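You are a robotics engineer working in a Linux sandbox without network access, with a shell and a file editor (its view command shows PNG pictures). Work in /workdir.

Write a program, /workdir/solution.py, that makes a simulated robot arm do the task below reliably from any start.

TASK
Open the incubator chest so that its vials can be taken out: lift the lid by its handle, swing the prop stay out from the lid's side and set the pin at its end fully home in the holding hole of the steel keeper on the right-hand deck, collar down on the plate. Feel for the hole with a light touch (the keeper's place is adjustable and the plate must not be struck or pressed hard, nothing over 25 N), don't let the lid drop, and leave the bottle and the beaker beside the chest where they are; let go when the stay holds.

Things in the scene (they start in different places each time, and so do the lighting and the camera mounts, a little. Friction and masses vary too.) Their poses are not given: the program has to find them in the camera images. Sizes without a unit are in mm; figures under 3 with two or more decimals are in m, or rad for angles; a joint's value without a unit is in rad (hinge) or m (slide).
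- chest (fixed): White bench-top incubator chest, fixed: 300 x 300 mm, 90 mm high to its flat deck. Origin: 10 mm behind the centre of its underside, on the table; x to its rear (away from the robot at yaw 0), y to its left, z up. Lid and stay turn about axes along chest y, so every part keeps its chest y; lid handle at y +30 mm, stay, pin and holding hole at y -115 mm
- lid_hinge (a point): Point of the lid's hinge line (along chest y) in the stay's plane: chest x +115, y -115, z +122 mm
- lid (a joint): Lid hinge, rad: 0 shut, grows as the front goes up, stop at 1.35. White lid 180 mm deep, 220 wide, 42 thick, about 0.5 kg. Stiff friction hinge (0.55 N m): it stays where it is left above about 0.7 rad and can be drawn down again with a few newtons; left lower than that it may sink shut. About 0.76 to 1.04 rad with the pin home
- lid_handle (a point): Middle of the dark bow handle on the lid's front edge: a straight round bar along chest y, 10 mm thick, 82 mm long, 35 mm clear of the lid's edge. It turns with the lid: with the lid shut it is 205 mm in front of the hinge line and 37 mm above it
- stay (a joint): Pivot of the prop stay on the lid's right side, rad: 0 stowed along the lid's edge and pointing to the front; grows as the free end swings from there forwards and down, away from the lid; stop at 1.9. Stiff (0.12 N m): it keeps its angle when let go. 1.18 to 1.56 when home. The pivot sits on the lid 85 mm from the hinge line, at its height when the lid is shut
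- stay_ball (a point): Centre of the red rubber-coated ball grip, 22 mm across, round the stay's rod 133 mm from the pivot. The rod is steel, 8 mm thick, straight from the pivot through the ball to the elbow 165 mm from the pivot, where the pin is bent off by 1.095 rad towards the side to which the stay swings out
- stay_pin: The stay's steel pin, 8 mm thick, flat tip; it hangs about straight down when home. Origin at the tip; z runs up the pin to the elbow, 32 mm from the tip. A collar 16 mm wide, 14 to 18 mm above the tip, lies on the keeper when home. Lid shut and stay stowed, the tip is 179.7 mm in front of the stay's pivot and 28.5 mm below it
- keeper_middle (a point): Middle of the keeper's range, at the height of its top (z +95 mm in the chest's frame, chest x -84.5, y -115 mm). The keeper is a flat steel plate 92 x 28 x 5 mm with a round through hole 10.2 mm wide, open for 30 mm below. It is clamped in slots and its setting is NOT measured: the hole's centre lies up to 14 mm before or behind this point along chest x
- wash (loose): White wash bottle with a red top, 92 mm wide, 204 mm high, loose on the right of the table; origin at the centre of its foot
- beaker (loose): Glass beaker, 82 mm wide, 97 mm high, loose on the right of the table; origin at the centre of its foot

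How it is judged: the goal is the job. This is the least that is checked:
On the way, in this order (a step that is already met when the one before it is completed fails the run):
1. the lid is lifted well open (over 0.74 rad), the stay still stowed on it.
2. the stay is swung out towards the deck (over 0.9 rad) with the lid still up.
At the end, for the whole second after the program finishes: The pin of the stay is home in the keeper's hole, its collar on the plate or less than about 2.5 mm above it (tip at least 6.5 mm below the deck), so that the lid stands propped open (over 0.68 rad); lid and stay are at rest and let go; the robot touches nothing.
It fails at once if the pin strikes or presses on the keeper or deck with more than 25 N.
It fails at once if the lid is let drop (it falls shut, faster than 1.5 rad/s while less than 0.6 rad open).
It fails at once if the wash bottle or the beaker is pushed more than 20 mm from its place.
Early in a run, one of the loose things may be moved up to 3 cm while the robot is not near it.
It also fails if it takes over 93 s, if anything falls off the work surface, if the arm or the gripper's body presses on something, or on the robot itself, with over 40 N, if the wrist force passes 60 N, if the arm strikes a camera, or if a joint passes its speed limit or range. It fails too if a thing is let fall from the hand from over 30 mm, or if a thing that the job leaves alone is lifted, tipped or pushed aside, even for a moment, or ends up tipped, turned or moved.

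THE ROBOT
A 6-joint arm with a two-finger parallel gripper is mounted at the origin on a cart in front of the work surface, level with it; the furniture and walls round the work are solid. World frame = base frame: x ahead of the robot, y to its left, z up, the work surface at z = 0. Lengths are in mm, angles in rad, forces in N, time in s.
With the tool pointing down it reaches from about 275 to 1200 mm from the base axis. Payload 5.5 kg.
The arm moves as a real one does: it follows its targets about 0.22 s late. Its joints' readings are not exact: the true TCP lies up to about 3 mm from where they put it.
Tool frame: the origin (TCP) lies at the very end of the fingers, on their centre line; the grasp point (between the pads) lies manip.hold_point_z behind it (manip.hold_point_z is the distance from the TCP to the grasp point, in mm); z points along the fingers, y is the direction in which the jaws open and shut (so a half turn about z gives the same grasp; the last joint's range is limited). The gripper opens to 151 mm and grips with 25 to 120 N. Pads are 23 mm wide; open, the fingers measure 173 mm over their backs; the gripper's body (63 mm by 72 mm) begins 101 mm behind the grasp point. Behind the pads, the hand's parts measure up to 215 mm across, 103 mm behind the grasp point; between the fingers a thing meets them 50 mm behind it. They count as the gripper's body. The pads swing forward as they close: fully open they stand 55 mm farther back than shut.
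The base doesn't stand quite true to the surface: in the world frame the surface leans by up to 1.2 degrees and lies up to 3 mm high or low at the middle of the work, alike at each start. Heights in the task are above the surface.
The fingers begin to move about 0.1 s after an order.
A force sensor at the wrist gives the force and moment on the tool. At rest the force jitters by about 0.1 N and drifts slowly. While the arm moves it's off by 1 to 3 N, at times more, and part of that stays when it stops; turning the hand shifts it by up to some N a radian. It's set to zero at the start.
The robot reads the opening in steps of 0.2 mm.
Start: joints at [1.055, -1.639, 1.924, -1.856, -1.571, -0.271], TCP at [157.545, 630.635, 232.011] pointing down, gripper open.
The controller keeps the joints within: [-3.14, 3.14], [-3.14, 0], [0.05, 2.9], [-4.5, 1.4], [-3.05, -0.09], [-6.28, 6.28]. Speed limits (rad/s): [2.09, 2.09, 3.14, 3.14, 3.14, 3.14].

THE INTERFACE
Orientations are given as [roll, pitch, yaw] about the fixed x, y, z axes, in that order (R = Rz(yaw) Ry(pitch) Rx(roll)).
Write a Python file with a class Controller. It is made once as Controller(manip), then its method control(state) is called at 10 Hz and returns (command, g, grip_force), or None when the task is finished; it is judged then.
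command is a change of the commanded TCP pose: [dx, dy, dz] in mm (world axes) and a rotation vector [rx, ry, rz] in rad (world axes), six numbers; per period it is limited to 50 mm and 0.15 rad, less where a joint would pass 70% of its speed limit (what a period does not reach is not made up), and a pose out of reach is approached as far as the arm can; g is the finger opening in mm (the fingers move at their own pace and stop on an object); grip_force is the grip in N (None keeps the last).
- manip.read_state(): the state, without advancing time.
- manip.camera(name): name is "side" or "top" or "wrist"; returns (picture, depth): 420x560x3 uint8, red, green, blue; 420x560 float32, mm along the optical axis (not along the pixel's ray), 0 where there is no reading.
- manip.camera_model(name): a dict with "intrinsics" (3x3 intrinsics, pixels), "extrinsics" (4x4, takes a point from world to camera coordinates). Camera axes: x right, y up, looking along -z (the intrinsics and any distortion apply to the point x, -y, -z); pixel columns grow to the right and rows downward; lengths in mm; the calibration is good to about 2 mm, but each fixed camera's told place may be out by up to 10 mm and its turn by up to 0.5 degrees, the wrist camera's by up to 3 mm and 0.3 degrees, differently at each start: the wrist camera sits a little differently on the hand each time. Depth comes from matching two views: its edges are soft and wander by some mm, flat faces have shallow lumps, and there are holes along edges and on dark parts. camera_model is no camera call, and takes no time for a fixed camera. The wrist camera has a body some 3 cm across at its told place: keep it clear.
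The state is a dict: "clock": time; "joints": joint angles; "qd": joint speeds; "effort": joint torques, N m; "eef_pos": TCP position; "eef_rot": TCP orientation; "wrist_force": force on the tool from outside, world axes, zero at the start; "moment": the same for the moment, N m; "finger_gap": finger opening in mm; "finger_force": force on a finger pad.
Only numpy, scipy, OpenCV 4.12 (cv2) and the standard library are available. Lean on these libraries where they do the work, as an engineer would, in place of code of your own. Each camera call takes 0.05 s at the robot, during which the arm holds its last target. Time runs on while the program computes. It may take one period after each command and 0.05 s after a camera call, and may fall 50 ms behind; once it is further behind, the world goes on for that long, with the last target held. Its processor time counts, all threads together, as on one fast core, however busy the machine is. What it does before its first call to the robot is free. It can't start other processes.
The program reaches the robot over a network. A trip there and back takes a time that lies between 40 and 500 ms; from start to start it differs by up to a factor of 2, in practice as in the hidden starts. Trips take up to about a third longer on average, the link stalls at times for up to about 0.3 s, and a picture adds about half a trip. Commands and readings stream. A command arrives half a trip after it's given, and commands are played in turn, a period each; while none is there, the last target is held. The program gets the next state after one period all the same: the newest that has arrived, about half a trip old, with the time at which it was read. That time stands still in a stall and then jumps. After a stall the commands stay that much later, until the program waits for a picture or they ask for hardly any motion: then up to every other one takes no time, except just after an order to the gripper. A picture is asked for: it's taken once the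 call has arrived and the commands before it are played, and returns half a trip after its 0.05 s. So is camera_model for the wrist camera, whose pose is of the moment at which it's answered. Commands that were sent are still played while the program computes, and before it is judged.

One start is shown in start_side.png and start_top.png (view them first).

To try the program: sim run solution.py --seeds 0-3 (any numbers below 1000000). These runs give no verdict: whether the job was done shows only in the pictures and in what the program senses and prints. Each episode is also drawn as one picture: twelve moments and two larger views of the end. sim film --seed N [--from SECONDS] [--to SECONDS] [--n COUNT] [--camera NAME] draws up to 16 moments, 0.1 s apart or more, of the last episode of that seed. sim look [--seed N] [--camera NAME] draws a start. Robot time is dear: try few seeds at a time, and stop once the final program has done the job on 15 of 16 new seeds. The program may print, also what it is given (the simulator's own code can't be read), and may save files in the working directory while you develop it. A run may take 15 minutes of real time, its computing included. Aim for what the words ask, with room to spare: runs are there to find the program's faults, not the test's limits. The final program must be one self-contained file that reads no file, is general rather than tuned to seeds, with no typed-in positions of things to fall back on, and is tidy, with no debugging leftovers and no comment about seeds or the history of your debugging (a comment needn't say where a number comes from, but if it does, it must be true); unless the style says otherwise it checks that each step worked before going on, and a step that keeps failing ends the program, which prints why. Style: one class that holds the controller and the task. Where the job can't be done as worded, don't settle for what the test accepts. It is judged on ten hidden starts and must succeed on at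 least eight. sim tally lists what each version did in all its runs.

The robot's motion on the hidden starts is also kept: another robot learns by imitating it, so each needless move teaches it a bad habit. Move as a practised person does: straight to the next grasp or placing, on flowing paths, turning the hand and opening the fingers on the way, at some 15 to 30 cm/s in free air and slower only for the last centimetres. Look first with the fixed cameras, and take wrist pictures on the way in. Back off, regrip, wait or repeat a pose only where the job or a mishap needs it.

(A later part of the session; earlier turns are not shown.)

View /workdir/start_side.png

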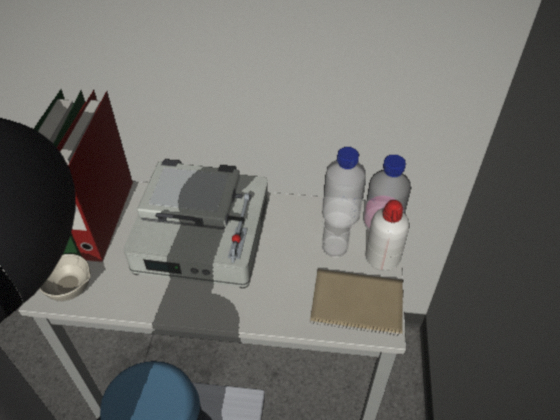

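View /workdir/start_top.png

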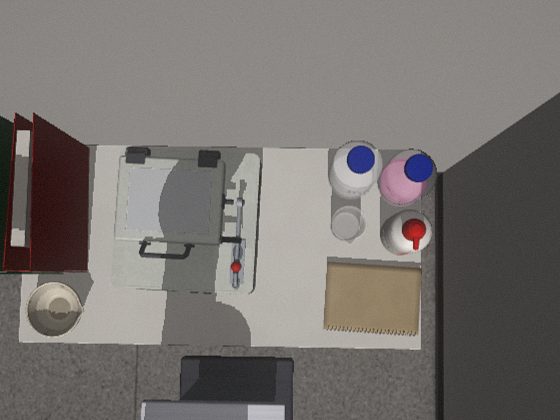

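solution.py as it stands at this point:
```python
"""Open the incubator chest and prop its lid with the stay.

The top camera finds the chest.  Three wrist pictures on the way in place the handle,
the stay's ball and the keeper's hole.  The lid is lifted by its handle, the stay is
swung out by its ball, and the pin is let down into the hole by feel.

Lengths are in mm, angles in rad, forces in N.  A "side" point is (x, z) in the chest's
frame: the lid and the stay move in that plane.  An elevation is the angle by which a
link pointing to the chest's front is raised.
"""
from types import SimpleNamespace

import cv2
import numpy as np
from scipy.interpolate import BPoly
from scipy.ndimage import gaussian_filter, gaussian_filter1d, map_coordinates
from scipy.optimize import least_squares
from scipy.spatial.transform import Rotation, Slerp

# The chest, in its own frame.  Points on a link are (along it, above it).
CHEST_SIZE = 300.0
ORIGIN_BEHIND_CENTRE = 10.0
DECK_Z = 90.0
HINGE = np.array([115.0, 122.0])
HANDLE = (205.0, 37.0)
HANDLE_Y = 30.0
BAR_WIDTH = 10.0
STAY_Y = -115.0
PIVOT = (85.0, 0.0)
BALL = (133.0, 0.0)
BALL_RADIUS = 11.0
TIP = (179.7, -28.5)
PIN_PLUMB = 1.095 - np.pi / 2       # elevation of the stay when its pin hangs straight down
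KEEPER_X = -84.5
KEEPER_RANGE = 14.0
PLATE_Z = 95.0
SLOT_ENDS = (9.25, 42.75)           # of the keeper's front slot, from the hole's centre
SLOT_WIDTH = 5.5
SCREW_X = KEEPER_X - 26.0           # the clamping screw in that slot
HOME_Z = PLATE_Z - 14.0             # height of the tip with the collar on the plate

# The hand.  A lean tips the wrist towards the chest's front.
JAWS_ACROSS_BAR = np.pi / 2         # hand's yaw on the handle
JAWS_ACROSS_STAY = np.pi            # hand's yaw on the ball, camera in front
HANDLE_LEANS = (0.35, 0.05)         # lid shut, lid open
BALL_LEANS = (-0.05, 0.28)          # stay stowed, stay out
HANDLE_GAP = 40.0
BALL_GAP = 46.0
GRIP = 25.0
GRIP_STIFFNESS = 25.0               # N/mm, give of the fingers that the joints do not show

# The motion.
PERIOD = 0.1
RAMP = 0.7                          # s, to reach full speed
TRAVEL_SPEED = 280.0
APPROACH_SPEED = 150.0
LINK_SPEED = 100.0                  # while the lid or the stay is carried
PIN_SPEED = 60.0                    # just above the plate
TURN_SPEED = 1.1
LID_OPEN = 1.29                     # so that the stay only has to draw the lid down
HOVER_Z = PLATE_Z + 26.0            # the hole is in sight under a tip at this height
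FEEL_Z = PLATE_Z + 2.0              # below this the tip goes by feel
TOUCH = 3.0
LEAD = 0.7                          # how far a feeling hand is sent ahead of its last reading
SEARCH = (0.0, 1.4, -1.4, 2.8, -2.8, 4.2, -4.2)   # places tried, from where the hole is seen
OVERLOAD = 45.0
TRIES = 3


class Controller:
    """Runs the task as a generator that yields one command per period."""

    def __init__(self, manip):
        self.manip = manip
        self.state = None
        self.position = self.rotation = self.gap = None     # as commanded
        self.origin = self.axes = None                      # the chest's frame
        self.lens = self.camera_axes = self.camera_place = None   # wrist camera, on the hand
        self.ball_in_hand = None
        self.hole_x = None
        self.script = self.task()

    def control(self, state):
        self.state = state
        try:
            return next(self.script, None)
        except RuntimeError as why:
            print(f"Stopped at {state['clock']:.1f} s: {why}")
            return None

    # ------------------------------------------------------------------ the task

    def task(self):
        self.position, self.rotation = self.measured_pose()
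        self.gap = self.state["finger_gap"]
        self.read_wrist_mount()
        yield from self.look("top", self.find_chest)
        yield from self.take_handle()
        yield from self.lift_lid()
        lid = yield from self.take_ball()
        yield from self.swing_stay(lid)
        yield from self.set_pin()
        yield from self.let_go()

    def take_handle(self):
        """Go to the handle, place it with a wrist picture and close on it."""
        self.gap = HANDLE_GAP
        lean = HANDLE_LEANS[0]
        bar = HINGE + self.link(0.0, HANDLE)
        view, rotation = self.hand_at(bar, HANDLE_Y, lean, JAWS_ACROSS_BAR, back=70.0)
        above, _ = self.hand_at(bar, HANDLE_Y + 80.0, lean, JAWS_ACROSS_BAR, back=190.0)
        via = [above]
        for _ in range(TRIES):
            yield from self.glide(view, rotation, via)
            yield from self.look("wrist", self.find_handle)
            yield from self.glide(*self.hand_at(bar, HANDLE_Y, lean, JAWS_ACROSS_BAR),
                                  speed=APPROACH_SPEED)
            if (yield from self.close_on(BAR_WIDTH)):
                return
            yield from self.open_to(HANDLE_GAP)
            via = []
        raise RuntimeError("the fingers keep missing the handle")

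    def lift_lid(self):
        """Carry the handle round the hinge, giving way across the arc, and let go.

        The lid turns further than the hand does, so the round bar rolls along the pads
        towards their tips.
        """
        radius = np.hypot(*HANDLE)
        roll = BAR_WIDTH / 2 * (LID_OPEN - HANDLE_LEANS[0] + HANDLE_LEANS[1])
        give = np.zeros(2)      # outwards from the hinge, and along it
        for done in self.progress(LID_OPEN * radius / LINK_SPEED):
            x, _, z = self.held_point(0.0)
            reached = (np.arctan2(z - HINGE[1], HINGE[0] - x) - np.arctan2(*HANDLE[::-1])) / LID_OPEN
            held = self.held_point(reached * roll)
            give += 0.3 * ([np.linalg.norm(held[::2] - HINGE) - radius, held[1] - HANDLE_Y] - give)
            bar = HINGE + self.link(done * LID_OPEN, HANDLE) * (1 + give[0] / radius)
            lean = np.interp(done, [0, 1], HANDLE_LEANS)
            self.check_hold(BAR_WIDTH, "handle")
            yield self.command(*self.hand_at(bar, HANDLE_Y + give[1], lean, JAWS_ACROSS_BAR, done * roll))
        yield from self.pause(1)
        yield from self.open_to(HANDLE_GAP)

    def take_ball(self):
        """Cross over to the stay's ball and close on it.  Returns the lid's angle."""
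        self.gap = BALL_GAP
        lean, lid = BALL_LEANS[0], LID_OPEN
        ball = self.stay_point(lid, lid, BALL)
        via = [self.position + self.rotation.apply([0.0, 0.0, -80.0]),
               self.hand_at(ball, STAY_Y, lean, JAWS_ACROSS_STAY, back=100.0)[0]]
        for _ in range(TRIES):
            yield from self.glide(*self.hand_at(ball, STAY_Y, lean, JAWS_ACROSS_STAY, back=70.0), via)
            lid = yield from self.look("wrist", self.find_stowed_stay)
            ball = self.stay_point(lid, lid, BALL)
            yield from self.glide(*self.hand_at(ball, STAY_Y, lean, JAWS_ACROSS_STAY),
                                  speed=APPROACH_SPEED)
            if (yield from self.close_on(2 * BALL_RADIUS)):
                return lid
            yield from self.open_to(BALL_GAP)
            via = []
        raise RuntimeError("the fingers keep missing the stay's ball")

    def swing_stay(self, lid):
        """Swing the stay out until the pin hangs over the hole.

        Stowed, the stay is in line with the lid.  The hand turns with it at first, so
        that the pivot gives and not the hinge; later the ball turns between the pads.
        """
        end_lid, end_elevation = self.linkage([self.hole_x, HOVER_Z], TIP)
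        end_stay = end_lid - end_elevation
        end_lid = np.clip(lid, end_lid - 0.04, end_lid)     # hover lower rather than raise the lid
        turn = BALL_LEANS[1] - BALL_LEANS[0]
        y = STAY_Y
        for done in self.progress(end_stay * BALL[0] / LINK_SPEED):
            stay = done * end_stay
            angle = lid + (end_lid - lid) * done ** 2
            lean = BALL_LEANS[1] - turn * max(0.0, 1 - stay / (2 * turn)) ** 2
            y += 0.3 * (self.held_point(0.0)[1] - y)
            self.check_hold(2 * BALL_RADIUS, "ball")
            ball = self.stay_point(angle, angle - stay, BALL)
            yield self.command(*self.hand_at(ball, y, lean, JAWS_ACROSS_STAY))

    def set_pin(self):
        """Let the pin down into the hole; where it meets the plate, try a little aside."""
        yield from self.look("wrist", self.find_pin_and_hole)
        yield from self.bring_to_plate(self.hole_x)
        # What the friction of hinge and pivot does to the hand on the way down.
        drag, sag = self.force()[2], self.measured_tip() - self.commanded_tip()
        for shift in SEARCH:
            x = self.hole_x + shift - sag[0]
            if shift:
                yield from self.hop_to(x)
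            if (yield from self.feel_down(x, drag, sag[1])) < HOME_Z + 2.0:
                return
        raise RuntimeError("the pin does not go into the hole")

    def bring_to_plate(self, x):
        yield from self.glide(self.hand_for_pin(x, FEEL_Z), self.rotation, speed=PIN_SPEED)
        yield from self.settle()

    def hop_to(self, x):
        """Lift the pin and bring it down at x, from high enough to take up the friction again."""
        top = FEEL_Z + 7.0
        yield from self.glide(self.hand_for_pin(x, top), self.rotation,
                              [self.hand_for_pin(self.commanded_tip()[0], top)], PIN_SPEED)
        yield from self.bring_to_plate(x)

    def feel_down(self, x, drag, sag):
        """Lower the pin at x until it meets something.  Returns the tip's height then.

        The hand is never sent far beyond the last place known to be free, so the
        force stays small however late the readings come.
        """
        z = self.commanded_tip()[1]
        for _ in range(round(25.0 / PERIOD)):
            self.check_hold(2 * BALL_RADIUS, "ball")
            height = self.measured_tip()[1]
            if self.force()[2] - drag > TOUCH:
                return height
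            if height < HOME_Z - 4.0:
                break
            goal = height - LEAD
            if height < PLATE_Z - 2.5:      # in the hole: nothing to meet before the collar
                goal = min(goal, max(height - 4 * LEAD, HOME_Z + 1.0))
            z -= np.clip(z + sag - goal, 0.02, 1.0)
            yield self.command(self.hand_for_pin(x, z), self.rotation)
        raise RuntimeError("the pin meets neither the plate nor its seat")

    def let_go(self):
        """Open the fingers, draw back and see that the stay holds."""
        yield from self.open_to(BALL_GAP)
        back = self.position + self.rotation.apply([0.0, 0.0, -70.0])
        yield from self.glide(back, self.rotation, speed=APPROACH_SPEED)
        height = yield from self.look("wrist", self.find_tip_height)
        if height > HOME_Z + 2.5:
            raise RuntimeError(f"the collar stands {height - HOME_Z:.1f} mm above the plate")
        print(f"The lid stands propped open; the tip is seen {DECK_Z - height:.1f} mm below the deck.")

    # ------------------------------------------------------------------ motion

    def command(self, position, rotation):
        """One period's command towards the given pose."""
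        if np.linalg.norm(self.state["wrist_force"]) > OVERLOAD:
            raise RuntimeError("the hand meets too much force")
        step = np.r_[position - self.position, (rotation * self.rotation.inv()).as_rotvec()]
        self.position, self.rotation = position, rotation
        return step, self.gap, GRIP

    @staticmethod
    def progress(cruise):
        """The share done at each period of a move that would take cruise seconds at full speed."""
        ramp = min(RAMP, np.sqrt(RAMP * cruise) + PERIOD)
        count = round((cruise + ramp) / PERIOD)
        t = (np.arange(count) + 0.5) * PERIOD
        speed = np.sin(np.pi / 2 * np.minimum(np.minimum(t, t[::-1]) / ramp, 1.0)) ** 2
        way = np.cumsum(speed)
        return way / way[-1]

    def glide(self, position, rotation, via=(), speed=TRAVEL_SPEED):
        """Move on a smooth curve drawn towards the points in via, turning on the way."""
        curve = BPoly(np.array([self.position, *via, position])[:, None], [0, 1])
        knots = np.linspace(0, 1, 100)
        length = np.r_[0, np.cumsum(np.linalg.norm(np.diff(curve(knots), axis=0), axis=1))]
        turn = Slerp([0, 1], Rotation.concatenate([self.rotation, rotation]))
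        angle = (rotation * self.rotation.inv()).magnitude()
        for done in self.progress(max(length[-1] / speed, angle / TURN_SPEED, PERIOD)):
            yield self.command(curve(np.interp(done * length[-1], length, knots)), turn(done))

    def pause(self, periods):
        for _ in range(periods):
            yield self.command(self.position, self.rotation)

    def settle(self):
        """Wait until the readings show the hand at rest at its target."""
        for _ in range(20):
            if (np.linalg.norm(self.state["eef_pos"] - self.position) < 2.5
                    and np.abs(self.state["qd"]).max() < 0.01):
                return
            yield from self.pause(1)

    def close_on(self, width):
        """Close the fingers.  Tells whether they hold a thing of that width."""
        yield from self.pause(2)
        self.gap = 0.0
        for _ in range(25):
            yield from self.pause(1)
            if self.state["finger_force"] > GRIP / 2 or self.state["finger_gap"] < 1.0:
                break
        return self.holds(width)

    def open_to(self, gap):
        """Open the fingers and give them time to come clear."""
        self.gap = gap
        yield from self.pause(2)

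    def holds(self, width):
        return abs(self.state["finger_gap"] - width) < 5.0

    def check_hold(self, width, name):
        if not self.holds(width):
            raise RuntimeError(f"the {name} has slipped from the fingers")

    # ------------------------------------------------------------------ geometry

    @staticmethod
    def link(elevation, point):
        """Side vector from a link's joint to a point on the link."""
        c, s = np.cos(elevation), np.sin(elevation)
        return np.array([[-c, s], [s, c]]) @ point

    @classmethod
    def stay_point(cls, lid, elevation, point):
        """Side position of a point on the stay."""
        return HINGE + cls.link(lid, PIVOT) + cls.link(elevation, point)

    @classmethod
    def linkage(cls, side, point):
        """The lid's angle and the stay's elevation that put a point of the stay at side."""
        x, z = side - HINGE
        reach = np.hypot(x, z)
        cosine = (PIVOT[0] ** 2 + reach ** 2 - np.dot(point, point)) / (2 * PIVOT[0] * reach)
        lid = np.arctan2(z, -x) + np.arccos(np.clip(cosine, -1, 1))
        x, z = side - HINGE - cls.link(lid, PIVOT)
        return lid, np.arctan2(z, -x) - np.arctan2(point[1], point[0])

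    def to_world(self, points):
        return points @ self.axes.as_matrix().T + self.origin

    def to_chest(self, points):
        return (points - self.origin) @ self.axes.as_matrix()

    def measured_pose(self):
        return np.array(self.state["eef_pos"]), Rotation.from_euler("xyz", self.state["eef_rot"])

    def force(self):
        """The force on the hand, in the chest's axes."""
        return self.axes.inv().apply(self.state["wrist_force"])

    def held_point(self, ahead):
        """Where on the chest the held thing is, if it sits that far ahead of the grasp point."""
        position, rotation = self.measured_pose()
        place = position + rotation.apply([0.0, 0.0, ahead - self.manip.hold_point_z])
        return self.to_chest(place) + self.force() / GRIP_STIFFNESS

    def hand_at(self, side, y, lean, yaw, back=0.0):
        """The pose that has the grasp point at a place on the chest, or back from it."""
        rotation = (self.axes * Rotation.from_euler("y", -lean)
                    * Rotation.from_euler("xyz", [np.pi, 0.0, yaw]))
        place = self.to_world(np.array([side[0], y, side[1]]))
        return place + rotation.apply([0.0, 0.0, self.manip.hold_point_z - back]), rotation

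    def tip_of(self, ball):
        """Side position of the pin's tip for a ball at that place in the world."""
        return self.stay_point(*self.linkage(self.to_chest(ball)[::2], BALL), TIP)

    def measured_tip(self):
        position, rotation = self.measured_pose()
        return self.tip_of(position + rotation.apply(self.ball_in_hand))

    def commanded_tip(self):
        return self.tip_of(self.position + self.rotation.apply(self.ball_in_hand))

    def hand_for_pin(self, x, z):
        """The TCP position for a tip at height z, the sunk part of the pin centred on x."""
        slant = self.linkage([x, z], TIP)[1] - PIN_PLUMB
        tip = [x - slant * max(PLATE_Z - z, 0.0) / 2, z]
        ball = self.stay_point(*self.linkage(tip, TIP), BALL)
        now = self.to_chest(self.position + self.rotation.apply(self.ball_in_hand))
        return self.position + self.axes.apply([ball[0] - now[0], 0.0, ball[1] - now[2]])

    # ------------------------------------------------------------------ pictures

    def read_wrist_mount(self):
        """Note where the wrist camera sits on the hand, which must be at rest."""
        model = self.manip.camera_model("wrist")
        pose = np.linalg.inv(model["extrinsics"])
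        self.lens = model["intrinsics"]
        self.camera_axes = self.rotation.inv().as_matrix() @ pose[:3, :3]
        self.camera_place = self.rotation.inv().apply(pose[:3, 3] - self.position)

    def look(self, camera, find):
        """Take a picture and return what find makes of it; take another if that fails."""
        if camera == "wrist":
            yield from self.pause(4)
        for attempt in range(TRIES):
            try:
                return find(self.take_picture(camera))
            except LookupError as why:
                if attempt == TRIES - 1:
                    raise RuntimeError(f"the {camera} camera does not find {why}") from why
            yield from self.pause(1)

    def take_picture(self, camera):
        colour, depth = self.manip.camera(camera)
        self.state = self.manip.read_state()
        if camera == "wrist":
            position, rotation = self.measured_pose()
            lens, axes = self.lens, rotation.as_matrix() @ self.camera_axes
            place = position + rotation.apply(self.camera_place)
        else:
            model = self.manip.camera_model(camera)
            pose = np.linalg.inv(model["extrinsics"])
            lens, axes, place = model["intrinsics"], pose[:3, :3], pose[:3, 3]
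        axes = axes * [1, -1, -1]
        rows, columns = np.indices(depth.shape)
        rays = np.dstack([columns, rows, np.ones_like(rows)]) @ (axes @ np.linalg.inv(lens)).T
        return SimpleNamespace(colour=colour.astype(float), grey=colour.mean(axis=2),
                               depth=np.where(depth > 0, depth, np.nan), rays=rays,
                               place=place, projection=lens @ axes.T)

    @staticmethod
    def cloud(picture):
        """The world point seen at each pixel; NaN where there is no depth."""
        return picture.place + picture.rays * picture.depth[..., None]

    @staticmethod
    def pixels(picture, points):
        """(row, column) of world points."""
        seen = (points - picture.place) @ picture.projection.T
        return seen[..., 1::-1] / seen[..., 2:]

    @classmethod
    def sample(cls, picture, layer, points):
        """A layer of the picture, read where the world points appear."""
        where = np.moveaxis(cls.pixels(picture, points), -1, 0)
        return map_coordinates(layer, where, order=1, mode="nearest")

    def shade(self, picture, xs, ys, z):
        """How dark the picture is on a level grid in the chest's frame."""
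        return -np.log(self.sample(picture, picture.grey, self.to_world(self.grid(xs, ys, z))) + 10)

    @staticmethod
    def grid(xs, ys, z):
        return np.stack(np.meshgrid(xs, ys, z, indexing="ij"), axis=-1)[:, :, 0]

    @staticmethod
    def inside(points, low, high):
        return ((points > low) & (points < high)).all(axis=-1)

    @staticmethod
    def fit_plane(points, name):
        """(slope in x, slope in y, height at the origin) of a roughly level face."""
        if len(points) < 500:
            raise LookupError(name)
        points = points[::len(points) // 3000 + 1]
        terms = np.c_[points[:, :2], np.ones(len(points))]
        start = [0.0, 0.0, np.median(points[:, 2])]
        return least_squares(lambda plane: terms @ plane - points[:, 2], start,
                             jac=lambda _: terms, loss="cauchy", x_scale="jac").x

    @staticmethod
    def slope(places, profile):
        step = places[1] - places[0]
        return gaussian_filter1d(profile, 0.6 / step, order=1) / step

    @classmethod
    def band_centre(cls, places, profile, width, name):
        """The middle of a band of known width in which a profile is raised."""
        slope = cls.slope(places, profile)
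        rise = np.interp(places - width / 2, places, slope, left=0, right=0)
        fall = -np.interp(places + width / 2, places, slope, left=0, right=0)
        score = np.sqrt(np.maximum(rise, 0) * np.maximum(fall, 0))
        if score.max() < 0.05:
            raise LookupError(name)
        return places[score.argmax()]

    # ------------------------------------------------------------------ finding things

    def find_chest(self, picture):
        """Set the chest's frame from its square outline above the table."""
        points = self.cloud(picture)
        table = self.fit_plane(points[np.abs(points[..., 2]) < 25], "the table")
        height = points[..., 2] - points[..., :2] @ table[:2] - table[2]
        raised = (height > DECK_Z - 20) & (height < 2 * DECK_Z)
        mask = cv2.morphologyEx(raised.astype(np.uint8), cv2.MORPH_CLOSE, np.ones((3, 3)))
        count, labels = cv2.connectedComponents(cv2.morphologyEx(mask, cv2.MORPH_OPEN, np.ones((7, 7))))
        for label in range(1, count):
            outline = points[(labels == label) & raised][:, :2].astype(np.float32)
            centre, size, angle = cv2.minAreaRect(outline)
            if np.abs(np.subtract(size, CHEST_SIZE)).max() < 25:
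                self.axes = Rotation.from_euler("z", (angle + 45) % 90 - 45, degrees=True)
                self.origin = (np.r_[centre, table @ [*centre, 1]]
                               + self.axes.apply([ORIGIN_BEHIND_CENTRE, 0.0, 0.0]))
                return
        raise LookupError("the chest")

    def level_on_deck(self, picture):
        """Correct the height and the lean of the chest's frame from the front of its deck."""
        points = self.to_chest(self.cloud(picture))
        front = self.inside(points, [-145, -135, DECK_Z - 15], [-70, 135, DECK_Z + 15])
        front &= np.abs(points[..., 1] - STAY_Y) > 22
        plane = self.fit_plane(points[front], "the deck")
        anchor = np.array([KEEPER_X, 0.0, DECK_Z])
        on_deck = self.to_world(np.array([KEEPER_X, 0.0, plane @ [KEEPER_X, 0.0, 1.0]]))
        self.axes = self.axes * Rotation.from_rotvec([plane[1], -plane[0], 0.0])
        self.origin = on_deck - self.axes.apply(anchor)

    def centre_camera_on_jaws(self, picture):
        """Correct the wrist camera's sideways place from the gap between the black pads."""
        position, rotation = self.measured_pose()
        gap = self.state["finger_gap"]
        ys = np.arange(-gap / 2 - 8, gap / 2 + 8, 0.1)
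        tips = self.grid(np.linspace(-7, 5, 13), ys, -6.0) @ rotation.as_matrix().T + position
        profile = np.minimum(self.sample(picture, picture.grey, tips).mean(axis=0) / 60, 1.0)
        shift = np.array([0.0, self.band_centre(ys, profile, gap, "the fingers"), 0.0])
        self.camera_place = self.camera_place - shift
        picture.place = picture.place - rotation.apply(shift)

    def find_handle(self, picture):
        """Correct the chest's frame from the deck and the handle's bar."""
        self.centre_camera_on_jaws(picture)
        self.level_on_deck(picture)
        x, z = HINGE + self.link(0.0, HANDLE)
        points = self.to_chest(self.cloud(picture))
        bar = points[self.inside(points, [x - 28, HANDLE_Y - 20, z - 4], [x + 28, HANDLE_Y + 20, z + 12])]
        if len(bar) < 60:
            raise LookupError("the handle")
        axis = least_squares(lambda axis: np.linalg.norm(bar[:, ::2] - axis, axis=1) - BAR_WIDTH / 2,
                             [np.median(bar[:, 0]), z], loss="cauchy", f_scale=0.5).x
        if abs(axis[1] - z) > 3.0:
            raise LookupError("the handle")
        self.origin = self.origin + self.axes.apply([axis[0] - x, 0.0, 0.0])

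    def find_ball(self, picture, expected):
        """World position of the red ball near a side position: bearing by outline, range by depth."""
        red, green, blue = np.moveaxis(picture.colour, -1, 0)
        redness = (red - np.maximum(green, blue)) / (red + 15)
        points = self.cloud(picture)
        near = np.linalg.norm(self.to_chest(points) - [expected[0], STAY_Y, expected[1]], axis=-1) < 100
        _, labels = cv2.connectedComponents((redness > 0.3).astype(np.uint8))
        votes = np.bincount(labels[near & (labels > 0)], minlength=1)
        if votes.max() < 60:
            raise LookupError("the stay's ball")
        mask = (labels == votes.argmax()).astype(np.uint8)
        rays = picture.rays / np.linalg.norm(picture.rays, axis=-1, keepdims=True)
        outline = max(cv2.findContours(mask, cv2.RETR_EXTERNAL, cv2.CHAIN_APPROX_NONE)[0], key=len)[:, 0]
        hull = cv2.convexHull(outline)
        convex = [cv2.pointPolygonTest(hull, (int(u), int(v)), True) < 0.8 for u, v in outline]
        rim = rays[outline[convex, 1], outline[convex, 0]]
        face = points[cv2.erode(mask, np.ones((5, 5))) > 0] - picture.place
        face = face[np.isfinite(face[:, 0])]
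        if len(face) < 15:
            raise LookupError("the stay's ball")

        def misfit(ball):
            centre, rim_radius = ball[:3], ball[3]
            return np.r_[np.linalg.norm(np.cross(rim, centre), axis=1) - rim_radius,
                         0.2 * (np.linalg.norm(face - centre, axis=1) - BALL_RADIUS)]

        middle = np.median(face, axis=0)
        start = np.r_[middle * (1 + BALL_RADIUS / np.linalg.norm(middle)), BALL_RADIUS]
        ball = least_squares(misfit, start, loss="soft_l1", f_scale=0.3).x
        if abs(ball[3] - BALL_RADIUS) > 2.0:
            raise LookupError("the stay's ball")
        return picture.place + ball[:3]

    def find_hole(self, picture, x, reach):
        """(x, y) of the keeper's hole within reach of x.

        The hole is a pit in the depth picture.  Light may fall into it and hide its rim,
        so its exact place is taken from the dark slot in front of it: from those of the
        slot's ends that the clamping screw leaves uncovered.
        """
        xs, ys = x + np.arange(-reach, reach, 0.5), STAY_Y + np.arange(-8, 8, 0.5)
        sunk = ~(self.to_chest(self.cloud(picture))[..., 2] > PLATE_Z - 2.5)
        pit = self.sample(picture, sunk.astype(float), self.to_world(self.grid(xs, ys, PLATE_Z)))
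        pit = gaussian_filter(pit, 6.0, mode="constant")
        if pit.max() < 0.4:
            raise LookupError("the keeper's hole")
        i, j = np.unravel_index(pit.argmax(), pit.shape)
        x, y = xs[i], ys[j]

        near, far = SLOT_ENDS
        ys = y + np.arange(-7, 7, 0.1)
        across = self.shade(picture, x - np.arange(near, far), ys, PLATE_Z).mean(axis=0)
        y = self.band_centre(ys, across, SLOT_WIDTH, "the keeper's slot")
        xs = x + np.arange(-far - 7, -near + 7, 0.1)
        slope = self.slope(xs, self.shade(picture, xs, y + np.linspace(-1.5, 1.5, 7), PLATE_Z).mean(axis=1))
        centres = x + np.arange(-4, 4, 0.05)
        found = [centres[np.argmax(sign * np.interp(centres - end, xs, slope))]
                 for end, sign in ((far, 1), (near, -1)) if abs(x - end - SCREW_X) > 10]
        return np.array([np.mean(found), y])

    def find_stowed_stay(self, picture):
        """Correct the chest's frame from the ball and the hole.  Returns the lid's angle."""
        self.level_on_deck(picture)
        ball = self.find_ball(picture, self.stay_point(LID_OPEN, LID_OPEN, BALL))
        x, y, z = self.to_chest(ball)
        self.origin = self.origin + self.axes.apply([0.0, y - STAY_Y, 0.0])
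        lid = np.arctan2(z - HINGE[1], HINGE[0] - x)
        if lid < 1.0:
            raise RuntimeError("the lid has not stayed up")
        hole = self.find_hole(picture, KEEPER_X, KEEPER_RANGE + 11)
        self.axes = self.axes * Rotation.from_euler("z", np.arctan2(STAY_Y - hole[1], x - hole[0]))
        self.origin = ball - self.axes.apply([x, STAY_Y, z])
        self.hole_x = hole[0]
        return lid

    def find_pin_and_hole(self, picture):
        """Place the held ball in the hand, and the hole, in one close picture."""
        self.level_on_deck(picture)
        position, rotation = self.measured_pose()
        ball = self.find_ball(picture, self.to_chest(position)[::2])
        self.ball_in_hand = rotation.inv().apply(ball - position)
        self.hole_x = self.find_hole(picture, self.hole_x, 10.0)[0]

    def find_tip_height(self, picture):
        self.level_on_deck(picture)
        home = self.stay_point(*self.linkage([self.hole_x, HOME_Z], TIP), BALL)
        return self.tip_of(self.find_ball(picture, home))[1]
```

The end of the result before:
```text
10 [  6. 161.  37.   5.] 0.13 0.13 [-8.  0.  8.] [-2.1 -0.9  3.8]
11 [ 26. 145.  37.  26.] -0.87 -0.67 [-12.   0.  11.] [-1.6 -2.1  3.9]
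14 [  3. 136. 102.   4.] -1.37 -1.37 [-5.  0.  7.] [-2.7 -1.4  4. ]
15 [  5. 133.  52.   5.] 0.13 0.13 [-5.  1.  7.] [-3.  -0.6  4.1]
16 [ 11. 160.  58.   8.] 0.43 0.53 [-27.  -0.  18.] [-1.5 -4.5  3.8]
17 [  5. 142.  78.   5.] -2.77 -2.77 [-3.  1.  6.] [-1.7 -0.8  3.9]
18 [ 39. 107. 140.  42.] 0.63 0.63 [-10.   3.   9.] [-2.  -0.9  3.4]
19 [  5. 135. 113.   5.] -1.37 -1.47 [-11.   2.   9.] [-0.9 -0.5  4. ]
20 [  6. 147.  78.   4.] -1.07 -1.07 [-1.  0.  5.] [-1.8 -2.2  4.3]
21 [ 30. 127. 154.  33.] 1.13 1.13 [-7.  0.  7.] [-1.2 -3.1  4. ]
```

```bash
cd /workdir; python3 - <<'E'
s=open('solution.py').read()
s=s.replace("profile = np.minimum(self.sample(picture, picture.grey, tips).mean(axis=0) / 60, 1.0)","profile = np.log(self.sample(picture, picture.grey, tips).mean(axis=0) + 10)")
open('solution.py','w').write(s)
E
cat solution.py; awk 'length>110' solution.py
```

```text
"""Open the incubator chest and prop its lid with the stay.

The top camera finds the chest.  Three wrist pictures on the way in place the handle,
the stay's ball and the keeper's hole.  The lid is lifted by its handle, the stay is
swung out by its ball, and the pin is let down into the hole by feel.

Lengths are in mm, angles in rad, forces in N.  A "side" point is (x, z) in the chest's
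frame: the lid and the stay move in that plane.  An elevation is the angle by which a
link pointing to the chest's front is raised.
"""
from types import SimpleNamespace

import cv2
import numpy as np
from scipy.interpolate import BPoly
from scipy.ndimage import gaussian_filter, gaussian_filter1d, map_coordinates
from scipy.optimize import least_squares
from scipy.spatial.transform import Rotation, Slerp

# The chest, in its own frame.  Points on a link are (along it, above it).
CHEST_SIZE = 300.0
ORIGIN_BEHIND_CENTRE = 10.0
DECK_Z = 90.0
HINGE = np.array([115.0, 122.0])
HANDLE = (205.0, 37.0)
HANDLE_Y = 30.0
BAR_WIDTH = 10.0
STAY_Y = -115.0
PIVOT = (85.0, 0.0)
BALL = (133.0, 0.0)
BALL_RADIUS = 11.0
TIP = (179.7, -28.5)
PIN_PLUMB = 1.095 - np.pi / 2       # elevation of the stay when its pin hangs straight down
KEEPER_X = -84.5
KEEPER_RANGE = 14.0
PLATE_Z = 95.0
SLOT_ENDS = (9.25, 42.75)           # of the keeper's front slot, from the hole's centre
SLOT_WIDTH = 5.5
SCREW_X = KEEPER_X - 26.0           # the clamping screw in that slot
HOME_Z = PLATE_Z - 14.0             # height of the tip with the collar on the plate

# The hand.  A lean tips the wrist towards the chest's front.
JAWS_ACROSS_BAR = np.pi / 2         # hand's yaw on the handle
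JAWS_ACROSS_STAY = np.pi            # hand's yaw on the ball, camera in front
HANDLE_LEANS = (0.35, 0.05)         # lid shut, lid open
BALL_LEANS = (-0.05, 0.28)          # stay stowed, stay out
HANDLE_GAP = 40.0
BALL_GAP = 46.0
GRIP = 25.0
GRIP_STIFFNESS = 25.0               # N/mm, give of the fingers that the joints do not show

# The motion.
PERIOD = 0.1
RAMP = 0.7                          # s, to reach full speed
TRAVEL_SPEED = 280.0
APPROACH_SPEED = 150.0
LINK_SPEED = 100.0                  # while the lid or the stay is carried
PIN_SPEED = 60.0                    # just above the plate
TURN_SPEED = 1.1
LID_OPEN = 1.29                     # so that the stay only has to draw the lid down
HOVER_Z = PLATE_Z + 26.0            # the hole is in sight under a tip at this height
FEEL_Z = PLATE_Z + 2.0              # below this the tip goes by feel
TOUCH = 3.0
LEAD = 0.7                          # how far a feeling hand is sent ahead of its last reading
SEARCH = (0.0, 1.4, -1.4, 2.8, -2.8, 4.2, -4.2)   # places tried, from where the hole is seen
OVERLOAD = 45.0
TRIES = 3


class Controller:
    """Runs the task as a generator that yields one command per period."""

    def __init__(self, manip):
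        self.manip = manip
        self.state = None
        self.position = self.rotation = self.gap = None     # as commanded
        self.origin = self.axes = None                      # the chest's frame
        self.lens = self.camera_axes = self.camera_place = None   # wrist camera, on the hand
        self.ball_in_hand = None
        self.hole_x = None
        self.script = self.task()

    def control(self, state):
        self.state = state
        try:
            return next(self.script, None)
        except RuntimeError as why:
            print(f"Stopped at {state['clock']:.1f} s: {why}")
            return None

    # ------------------------------------------------------------------ the task

    def task(self):
        self.position, self.rotation = self.measured_pose()
        self.gap = self.state["finger_gap"]
        self.read_wrist_mount()
        yield from self.look("top", self.find_chest)
        yield from self.take_handle()
        yield from self.lift_lid()
        lid = yield from self.take_ball()
        yield from self.swing_stay(lid)
        yield from self.set_pin()
        yield from self.let_go()

    def take_handle(self):
        """Go to the handle, place it with a wrist picture and close on it."""
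        self.gap = HANDLE_GAP
        lean = HANDLE_LEANS[0]
        bar = HINGE + self.link(0.0, HANDLE)
        view, rotation = self.hand_at(bar, HANDLE_Y, lean, JAWS_ACROSS_BAR, back=70.0)
        above, _ = self.hand_at(bar, HANDLE_Y + 80.0, lean, JAWS_ACROSS_BAR, back=190.0)
        via = [above]
        for _ in range(TRIES):
            yield from self.glide(view, rotation, via)
            yield from self.look("wrist", self.find_handle)
            yield from self.glide(*self.hand_at(bar, HANDLE_Y, lean, JAWS_ACROSS_BAR),
                                  speed=APPROACH_SPEED)
            if (yield from self.close_on(BAR_WIDTH)):
                return
            yield from self.open_to(HANDLE_GAP)
            via = []
        raise RuntimeError("the fingers keep missing the handle")

    def lift_lid(self):
        """Carry the handle round the hinge, giving way across the arc, and let go.

        The lid turns further than the hand does, so the round bar rolls along the pads
        towards their tips.
        """
        radius = np.hypot(*HANDLE)
        roll = BAR_WIDTH / 2 * (LID_OPEN - HANDLE_LEANS[0] + HANDLE_LEANS[1])
        give = np.zeros(2)      # outwards from the hinge, and along it
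        for done in self.progress(LID_OPEN * radius / LINK_SPEED):
            x, _, z = self.held_point(0.0)
            reached = (np.arctan2(z - HINGE[1], HINGE[0] - x) - np.arctan2(*HANDLE[::-1])) / LID_OPEN
            held = self.held_point(reached * roll)
            give += 0.3 * ([np.linalg.norm(held[::2] - HINGE) - radius, held[1] - HANDLE_Y] - give)
            bar = HINGE + self.link(done * LID_OPEN, HANDLE) * (1 + give[0] / radius)
            lean = np.interp(done, [0, 1], HANDLE_LEANS)
            self.check_hold(BAR_WIDTH, "handle")
            yield self.command(*self.hand_at(bar, HANDLE_Y + give[1], lean, JAWS_ACROSS_BAR, done * roll))
        yield from self.pause(1)
        yield from self.open_to(HANDLE_GAP)

    def take_ball(self):
        """Cross over to the stay's ball and close on it.  Returns the lid's angle."""
        self.gap = BALL_GAP
        lean, lid = BALL_LEANS[0], LID_OPEN
        ball = self.stay_point(lid, lid, BALL)
        via = [self.position + self.rotation.apply([0.0, 0.0, -80.0]),
               self.hand_at(ball, STAY_Y, lean, JAWS_ACROSS_STAY, back=100.0)[0]]
        for _ in range(TRIES):
            yield from self.glide(*self.hand_at(ball, STAY_Y, lean, JAWS_ACROSS_STAY, back=70.0), via)
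            lid = yield from self.look("wrist", self.find_stowed_stay)
            ball = self.stay_point(lid, lid, BALL)
            yield from self.glide(*self.hand_at(ball, STAY_Y, lean, JAWS_ACROSS_STAY),
                                  speed=APPROACH_SPEED)
            if (yield from self.close_on(2 * BALL_RADIUS)):
                return lid
            yield from self.open_to(BALL_GAP)
            via = []
        raise RuntimeError("the fingers keep missing the stay's ball")

    def swing_stay(self, lid):
        """Swing the stay out until the pin hangs over the hole.

        Stowed, the stay is in line with the lid.  The hand turns with it at first, so
        that the pivot gives and not the hinge; later the ball turns between the pads.
        """
        end_lid, end_elevation = self.linkage([self.hole_x, HOVER_Z], TIP)
        end_stay = end_lid - end_elevation
        end_lid = np.clip(lid, end_lid - 0.04, end_lid)     # hover lower rather than raise the lid
        turn = BALL_LEANS[1] - BALL_LEANS[0]
        y = STAY_Y
        for done in self.progress(end_stay * BALL[0] / LINK_SPEED):
            stay = done * end_stay
            angle = lid + (end_lid - lid) * done ** 2
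            lean = BALL_LEANS[1] - turn * max(0.0, 1 - stay / (2 * turn)) ** 2
            y += 0.3 * (self.held_point(0.0)[1] - y)
            self.check_hold(2 * BALL_RADIUS, "ball")
            ball = self.stay_point(angle, angle - stay, BALL)
            yield self.command(*self.hand_at(ball, y, lean, JAWS_ACROSS_STAY))

    def set_pin(self):
        """Let the pin down into the hole; where it meets the plate, try a little aside."""
        yield from self.look("wrist", self.find_pin_and_hole)
        yield from self.bring_to_plate(self.hole_x)
        # What the friction of hinge and pivot does to the hand on the way down.
        drag, sag = self.force()[2], self.measured_tip() - self.commanded_tip()
        for shift in SEARCH:
            x = self.hole_x + shift - sag[0]
            if shift:
                yield from self.hop_to(x)
            if (yield from self.feel_down(x, drag, sag[1])) < HOME_Z + 2.0:
                return
        raise RuntimeError("the pin does not go into the hole")

    def bring_to_plate(self, x):
        yield from self.glide(self.hand_for_pin(x, FEEL_Z), self.rotation, speed=PIN_SPEED)
        yield from self.settle()

    def hop_to(self, x):
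        """Lift the pin and bring it down at x, from high enough to take up the friction again."""
        top = FEEL_Z + 7.0
        yield from self.glide(self.hand_for_pin(x, top), self.rotation,
                              [self.hand_for_pin(self.commanded_tip()[0], top)], PIN_SPEED)
        yield from self.bring_to_plate(x)

    def feel_down(self, x, drag, sag):
        """Lower the pin at x until it meets something.  Returns the tip's height then.

        The hand is never sent far beyond the last place known to be free, so the
        force stays small however late the readings come.
        """
        z = self.commanded_tip()[1]
        for _ in range(round(25.0 / PERIOD)):
            self.check_hold(2 * BALL_RADIUS, "ball")
            height = self.measured_tip()[1]
            if self.force()[2] - drag > TOUCH:
                return height
            if height < HOME_Z - 4.0:
                break
            goal = height - LEAD
            if height < PLATE_Z - 2.5:      # in the hole: nothing to meet before the collar
                goal = min(goal, max(height - 4 * LEAD, HOME_Z + 1.0))
            z -= np.clip(z + sag - goal, 0.02, 1.0)
            yield self.command(self.hand_for_pin(x, z), self.rotation)
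        raise RuntimeError("the pin meets neither the plate nor its seat")

    def let_go(self):
        """Open the fingers, draw back and see that the stay holds."""
        yield from self.open_to(BALL_GAP)
        back = self.position + self.rotation.apply([0.0, 0.0, -70.0])
        yield from self.glide(back, self.rotation, speed=APPROACH_SPEED)
        height = yield from self.look("wrist", self.find_tip_height)
        if height > HOME_Z + 2.5:
            raise RuntimeError(f"the collar stands {height - HOME_Z:.1f} mm above the plate")
        print(f"The lid stands propped open; the tip is seen {DECK_Z - height:.1f} mm below the deck.")

    # ------------------------------------------------------------------ motion

    def command(self, position, rotation):
        """One period's command towards the given pose."""
        if np.linalg.norm(self.state["wrist_force"]) > OVERLOAD:
            raise RuntimeError("the hand meets too much force")
        step = np.r_[position - self.position, (rotation * self.rotation.inv()).as_rotvec()]
        self.position, self.rotation = position, rotation
        return step, self.gap, GRIP

    @staticmethod
    def progress(cruise):
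        """The share done at each period of a move that would take cruise seconds at full speed."""
        ramp = min(RAMP, np.sqrt(RAMP * cruise) + PERIOD)
        count = round((cruise + ramp) / PERIOD)
        t = (np.arange(count) + 0.5) * PERIOD
        speed = np.sin(np.pi / 2 * np.minimum(np.minimum(t, t[::-1]) / ramp, 1.0)) ** 2
        way = np.cumsum(speed)
        return way / way[-1]

    def glide(self, position, rotation, via=(), speed=TRAVEL_SPEED):
        """Move on a smooth curve drawn towards the points in via, turning on the way."""
        curve = BPoly(np.array([self.position, *via, position])[:, None], [0, 1])
        knots = np.linspace(0, 1, 100)
        length = np.r_[0, np.cumsum(np.linalg.norm(np.diff(curve(knots), axis=0), axis=1))]
        turn = Slerp([0, 1], Rotation.concatenate([self.rotation, rotation]))
        angle = (rotation * self.rotation.inv()).magnitude()
        for done in self.progress(max(length[-1] / speed, angle / TURN_SPEED, PERIOD)):
            yield self.command(curve(np.interp(done * length[-1], length, knots)), turn(done))

    def pause(self, periods):
        for _ in range(periods):
            yield self.command(self.position, self.rotation)

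    def settle(self):
        """Wait until the readings show the hand at rest at its target."""
        for _ in range(20):
            if (np.linalg.norm(self.state["eef_pos"] - self.position) < 2.5
                    and np.abs(self.state["qd"]).max() < 0.01):
                return
            yield from self.pause(1)

    def close_on(self, width):
        """Close the fingers.  Tells whether they hold a thing of that width."""
        yield from self.pause(2)
        self.gap = 0.0
        for _ in range(25):
            yield from self.pause(1)
            if self.state["finger_force"] > GRIP / 2 or self.state["finger_gap"] < 1.0:
                break
        return self.holds(width)

    def open_to(self, gap):
        """Open the fingers and give them time to come clear."""
        self.gap = gap
        yield from self.pause(2)

    def holds(self, width):
        return abs(self.state["finger_gap"] - width) < 5.0

    def check_hold(self, width, name):
        if not self.holds(width):
            raise RuntimeError(f"the {name} has slipped from the fingers")

    # ------------------------------------------------------------------ geometry

    @staticmethod
    def link(elevation, point):
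        """Side vector from a link's joint to a point on the link."""
        c, s = np.cos(elevation), np.sin(elevation)
        return np.array([[-c, s], [s, c]]) @ point

    @classmethod
    def stay_point(cls, lid, elevation, point):
        """Side position of a point on the stay."""
        return HINGE + cls.link(lid, PIVOT) + cls.link(elevation, point)

    @classmethod
    def linkage(cls, side, point):
        """The lid's angle and the stay's elevation that put a point of the stay at side."""
        x, z = side - HINGE
        reach = np.hypot(x, z)
        cosine = (PIVOT[0] ** 2 + reach ** 2 - np.dot(point, point)) / (2 * PIVOT[0] * reach)
        lid = np.arctan2(z, -x) + np.arccos(np.clip(cosine, -1, 1))
        x, z = side - HINGE - cls.link(lid, PIVOT)
        return lid, np.arctan2(z, -x) - np.arctan2(point[1], point[0])

    def to_world(self, points):
        return points @ self.axes.as_matrix().T + self.origin

    def to_chest(self, points):
        return (points - self.origin) @ self.axes.as_matrix()

    def measured_pose(self):
        return np.array(self.state["eef_pos"]), Rotation.from_euler("xyz", self.state["eef_rot"])

    def force(self):
        """The force on the hand, in the chest's axes."""
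        return self.axes.inv().apply(self.state["wrist_force"])

    def held_point(self, ahead):
        """Where on the chest the held thing is, if it sits that far ahead of the grasp point."""
        position, rotation = self.measured_pose()
        place = position + rotation.apply([0.0, 0.0, ahead - self.manip.hold_point_z])
        return self.to_chest(place) + self.force() / GRIP_STIFFNESS

    def hand_at(self, side, y, lean, yaw, back=0.0):
        """The pose that has the grasp point at a place on the chest, or back from it."""
        rotation = (self.axes * Rotation.from_euler("y", -lean)
                    * Rotation.from_euler("xyz", [np.pi, 0.0, yaw]))
        place = self.to_world(np.array([side[0], y, side[1]]))
        return place + rotation.apply([0.0, 0.0, self.manip.hold_point_z - back]), rotation

    def tip_of(self, ball):
        """Side position of the pin's tip for a ball at that place in the world."""
        return self.stay_point(*self.linkage(self.to_chest(ball)[::2], BALL), TIP)

    def measured_tip(self):
        position, rotation = self.measured_pose()
        return self.tip_of(position + rotation.apply(self.ball_in_hand))

    def commanded_tip(self):
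        return self.tip_of(self.position + self.rotation.apply(self.ball_in_hand))

    def hand_for_pin(self, x, z):
        """The TCP position for a tip at height z, the sunk part of the pin centred on x."""
        slant = self.linkage([x, z], TIP)[1] - PIN_PLUMB
        tip = [x - slant * max(PLATE_Z - z, 0.0) / 2, z]
        ball = self.stay_point(*self.linkage(tip, TIP), BALL)
        now = self.to_chest(self.position + self.rotation.apply(self.ball_in_hand))
        return self.position + self.axes.apply([ball[0] - now[0], 0.0, ball[1] - now[2]])

    # ------------------------------------------------------------------ pictures

    def read_wrist_mount(self):
        """Note where the wrist camera sits on the hand, which must be at rest."""
        model = self.manip.camera_model("wrist")
        pose = np.linalg.inv(model["extrinsics"])
        self.lens = model["intrinsics"]
        self.camera_axes = self.rotation.inv().as_matrix() @ pose[:3, :3]
        self.camera_place = self.rotation.inv().apply(pose[:3, 3] - self.position)

    def look(self, camera, find):
        """Take a picture and return what find makes of it; take another if that fails."""
        if camera == "wrist":
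            yield from self.pause(4)
        for attempt in range(TRIES):
            try:
                return find(self.take_picture(camera))
            except LookupError as why:
                if attempt == TRIES - 1:
                    raise RuntimeError(f"the {camera} camera does not find {why}") from why
            yield from self.pause(1)

    def take_picture(self, camera):
        colour, depth = self.manip.camera(camera)
        self.state = self.manip.read_state()
        if camera == "wrist":
            position, rotation = self.measured_pose()
            lens, axes = self.lens, rotation.as_matrix() @ self.camera_axes
            place = position + rotation.apply(self.camera_place)
        else:
            model = self.manip.camera_model(camera)
            pose = np.linalg.inv(model["extrinsics"])
            lens, axes, place = model["intrinsics"], pose[:3, :3], pose[:3, 3]
        axes = axes * [1, -1, -1]
        rows, columns = np.indices(depth.shape)
        rays = np.dstack([columns, rows, np.ones_like(rows)]) @ (axes @ np.linalg.inv(lens)).T
        return SimpleNamespace(colour=colour.astype(float), grey=colour.mean(axis=2),
                               depth=np.where(depth > 0, depth, np.nan), rays=rays,
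                               place=place, projection=lens @ axes.T)

    @staticmethod
    def cloud(picture):
        """The world point seen at each pixel; NaN where there is no depth."""
        return picture.place + picture.rays * picture.depth[..., None]

    @staticmethod
    def pixels(picture, points):
        """(row, column) of world points."""
        seen = (points - picture.place) @ picture.projection.T
        return seen[..., 1::-1] / seen[..., 2:]

    @classmethod
    def sample(cls, picture, layer, points):
        """A layer of the picture, read where the world points appear."""
        where = np.moveaxis(cls.pixels(picture, points), -1, 0)
        return map_coordinates(layer, where, order=1, mode="nearest")

    def shade(self, picture, xs, ys, z):
        """How dark the picture is on a level grid in the chest's frame."""
        return -np.log(self.sample(picture, picture.grey, self.to_world(self.grid(xs, ys, z))) + 10)

    @staticmethod
    def grid(xs, ys, z):
        return np.stack(np.meshgrid(xs, ys, z, indexing="ij"), axis=-1)[:, :, 0]

    @staticmethod
    def inside(points, low, high):
        return ((points > low) & (points < high)).all(axis=-1)

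    @staticmethod
    def fit_plane(points, name):
        """(slope in x, slope in y, height at the origin) of a roughly level face."""
        if len(points) < 500:
            raise LookupError(name)
        points = points[::len(points) // 3000 + 1]
        terms = np.c_[points[:, :2], np.ones(len(points))]
        start = [0.0, 0.0, np.median(points[:, 2])]
        return least_squares(lambda plane: terms @ plane - points[:, 2], start,
                             jac=lambda _: terms, loss="cauchy", x_scale="jac").x

    @staticmethod
    def slope(places, profile):
        step = places[1] - places[0]
        return gaussian_filter1d(profile, 0.6 / step, order=1) / step

    @classmethod
    def band_centre(cls, places, profile, width, name):
        """The middle of a band of known width in which a profile is raised."""
        slope = cls.slope(places, profile)
        rise = np.interp(places - width / 2, places, slope, left=0, right=0)
        fall = -np.interp(places + width / 2, places, slope, left=0, right=0)
        score = np.sqrt(np.maximum(rise, 0) * np.maximum(fall, 0))
        if score.max() < 0.05:
            raise LookupError(name)
        return places[score.argmax()]

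    # ------------------------------------------------------------------ finding things

    def find_chest(self, picture):
        """Set the chest's frame from its square outline above the table."""
        points = self.cloud(picture)
        table = self.fit_plane(points[np.abs(points[..., 2]) < 25], "the table")
        height = points[..., 2] - points[..., :2] @ table[:2] - table[2]
        raised = (height > DECK_Z - 20) & (height < 2 * DECK_Z)
        mask = cv2.morphologyEx(raised.astype(np.uint8), cv2.MORPH_CLOSE, np.ones((3, 3)))
        count, labels = cv2.connectedComponents(cv2.morphologyEx(mask, cv2.MORPH_OPEN, np.ones((7, 7))))
        for label in range(1, count):
            outline = points[(labels == label) & raised][:, :2].astype(np.float32)
            centre, size, angle = cv2.minAreaRect(outline)
            if np.abs(np.subtract(size, CHEST_SIZE)).max() < 25:
                self.axes = Rotation.from_euler("z", (angle + 45) % 90 - 45, degrees=True)
                self.origin = (np.r_[centre, table @ [*centre, 1]]
                               + self.axes.apply([ORIGIN_BEHIND_CENTRE, 0.0, 0.0]))
                return
        raise LookupError("the chest")

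    def level_on_deck(self, picture):
        """Correct the height and the lean of the chest's frame from the front of its deck."""
        points = self.to_chest(self.cloud(picture))
        front = self.inside(points, [-145, -135, DECK_Z - 15], [-70, 135, DECK_Z + 15])
        front &= np.abs(points[..., 1] - STAY_Y) > 22
        plane = self.fit_plane(points[front], "the deck")
        anchor = np.array([KEEPER_X, 0.0, DECK_Z])
        on_deck = self.to_world(np.array([KEEPER_X, 0.0, plane @ [KEEPER_X, 0.0, 1.0]]))
        self.axes = self.axes * Rotation.from_rotvec([plane[1], -plane[0], 0.0])
        self.origin = on_deck - self.axes.apply(anchor)

    def centre_camera_on_jaws(self, picture):
        """Correct the wrist camera's sideways place from the gap between the black pads."""
        position, rotation = self.measured_pose()
        gap = self.state["finger_gap"]
        ys = np.arange(-gap / 2 - 8, gap / 2 + 8, 0.1)
        tips = self.grid(np.linspace(-7, 5, 13), ys, -6.0) @ rotation.as_matrix().T + position
        profile = np.log(self.sample(picture, picture.grey, tips).mean(axis=0) + 10)
        shift = np.array([0.0, self.band_centre(ys, profile, gap, "the fingers"), 0.0])
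        self.camera_place = self.camera_place - shift
        picture.place = picture.place - rotation.apply(shift)

    def find_handle(self, picture):
        """Correct the chest's frame from the deck and the handle's bar."""
        self.centre_camera_on_jaws(picture)
        self.level_on_deck(picture)
        x, z = HINGE + self.link(0.0, HANDLE)
        points = self.to_chest(self.cloud(picture))
        bar = points[self.inside(points, [x - 28, HANDLE_Y - 20, z - 4], [x + 28, HANDLE_Y + 20, z + 12])]
        if len(bar) < 60:
            raise LookupError("the handle")
        axis = least_squares(lambda axis: np.linalg.norm(bar[:, ::2] - axis, axis=1) - BAR_WIDTH / 2,
                             [np.median(bar[:, 0]), z], loss="cauchy", f_scale=0.5).x
        if abs(axis[1] - z) > 3.0:
            raise LookupError("the handle")
        self.origin = self.origin + self.axes.apply([axis[0] - x, 0.0, 0.0])

    def find_ball(self, picture, expected):
        """World position of the red ball near a side position: bearing by outline, range by depth."""
        red, green, blue = np.moveaxis(picture.colour, -1, 0)
        redness = (red - np.maximum(green, blue)) / (red + 15)
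        points = self.cloud(picture)
        near = np.linalg.norm(self.to_chest(points) - [expected[0], STAY_Y, expected[1]], axis=-1) < 100
        _, labels = cv2.connectedComponents((redness > 0.3).astype(np.uint8))
        votes = np.bincount(labels[near & (labels > 0)], minlength=1)
        if votes.max() < 60:
            raise LookupError("the stay's ball")
        mask = (labels == votes.argmax()).astype(np.uint8)
        rays = picture.rays / np.linalg.norm(picture.rays, axis=-1, keepdims=True)
        outline = max(cv2.findContours(mask, cv2.RETR_EXTERNAL, cv2.CHAIN_APPROX_NONE)[0], key=len)[:, 0]
        hull = cv2.convexHull(outline)
        convex = [cv2.pointPolygonTest(hull, (int(u), int(v)), True) < 0.8 for u, v in outline]
        rim = rays[outline[convex, 1], outline[convex, 0]]
        face = points[cv2.erode(mask, np.ones((5, 5))) > 0] - picture.place
        face = face[np.isfinite(face[:, 0])]
        if len(face) < 15:
            raise LookupError("the stay's ball")

        def misfit(ball):
            centre, rim_radius = ball[:3], ball[3]
            return np.r_[np.linalg.norm(np.cross(rim, centre), axis=1) - rim_radius,
                         0.2 * (np.linalg.norm(face - centre, axis=1) - BALL_RADIUS)]

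        middle = np.median(face, axis=0)
        start = np.r_[middle * (1 + BALL_RADIUS / np.linalg.norm(middle)), BALL_RADIUS]
        ball = least_squares(misfit, start, loss="soft_l1", f_scale=0.3).x
        if abs(ball[3] - BALL_RADIUS) > 2.0:
            raise LookupError("the stay's ball")
        return picture.place + ball[:3]

    def find_hole(self, picture, x, reach):
        """(x, y) of the keeper's hole within reach of x.

        The hole is a pit in the depth picture.  Light may fall into it and hide its rim,
        so its exact place is taken from the dark slot in front of it: from those of the
        slot's ends that the clamping screw leaves uncovered.
        """
        xs, ys = x + np.arange(-reach, reach, 0.5), STAY_Y + np.arange(-8, 8, 0.5)
        sunk = ~(self.to_chest(self.cloud(picture))[..., 2] > PLATE_Z - 2.5)
        pit = self.sample(picture, sunk.astype(float), self.to_world(self.grid(xs, ys, PLATE_Z)))
        pit = gaussian_filter(pit, 6.0, mode="constant")
        if pit.max() < 0.4:
            raise LookupError("the keeper's hole")
        i, j = np.unravel_index(pit.argmax(), pit.shape)
        x, y = xs[i], ys[j]

        near, far = SLOT_ENDS
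        ys = y + np.arange(-7, 7, 0.1)
        across = self.shade(picture, x - np.arange(near, far), ys, PLATE_Z).mean(axis=0)
        y = self.band_centre(ys, across, SLOT_WIDTH, "the keeper's slot")
        xs = x + np.arange(-far - 7, -near + 7, 0.1)
        slope = self.slope(xs, self.shade(picture, xs, y + np.linspace(-1.5, 1.5, 7), PLATE_Z).mean(axis=1))
        centres = x + np.arange(-4, 4, 0.05)
        found = [centres[np.argmax(sign * np.interp(centres - end, xs, slope))]
                 for end, sign in ((far, 1), (near, -1)) if abs(x - end - SCREW_X) > 10]
        return np.array([np.mean(found), y])

    def find_stowed_stay(self, picture):
        """Correct the chest's frame from the ball and the hole.  Returns the lid's angle."""
        self.level_on_deck(picture)
        ball = self.find_ball(picture, self.stay_point(LID_OPEN, LID_OPEN, BALL))
        x, y, z = self.to_chest(ball)
        self.origin = self.origin + self.axes.apply([0.0, y - STAY_Y, 0.0])
        lid = np.arctan2(z - HINGE[1], HINGE[0] - x)
        if lid < 1.0:
            raise RuntimeError("the lid has not stayed up")
        hole = self.find_hole(picture, KEEPER_X, KEEPER_RANGE + 11)
        self.axes = self.axes * Rotation.from_euler("z", np.arctan2(STAY_Y - hole[1], x - hole[0]))
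        self.origin = ball - self.axes.apply([x, STAY_Y, z])
        self.hole_x = hole[0]
        return lid

    def find_pin_and_hole(self, picture):
        """Place the held ball in the hand, and the hole, in one close picture."""
        self.level_on_deck(picture)
        position, rotation = self.measured_pose()
        ball = self.find_ball(picture, self.to_chest(position)[::2])
        self.ball_in_hand = rotation.inv().apply(ball - position)
        self.hole_x = self.find_hole(picture, self.hole_x, 10.0)[0]

    def find_tip_height(self, picture):
        self.level_on_deck(picture)
        home = self.stay_point(*self.linkage([self.hole_x, HOME_Z], TIP), BALL)
        return self.tip_of(self.find_ball(picture, home))[1]
```

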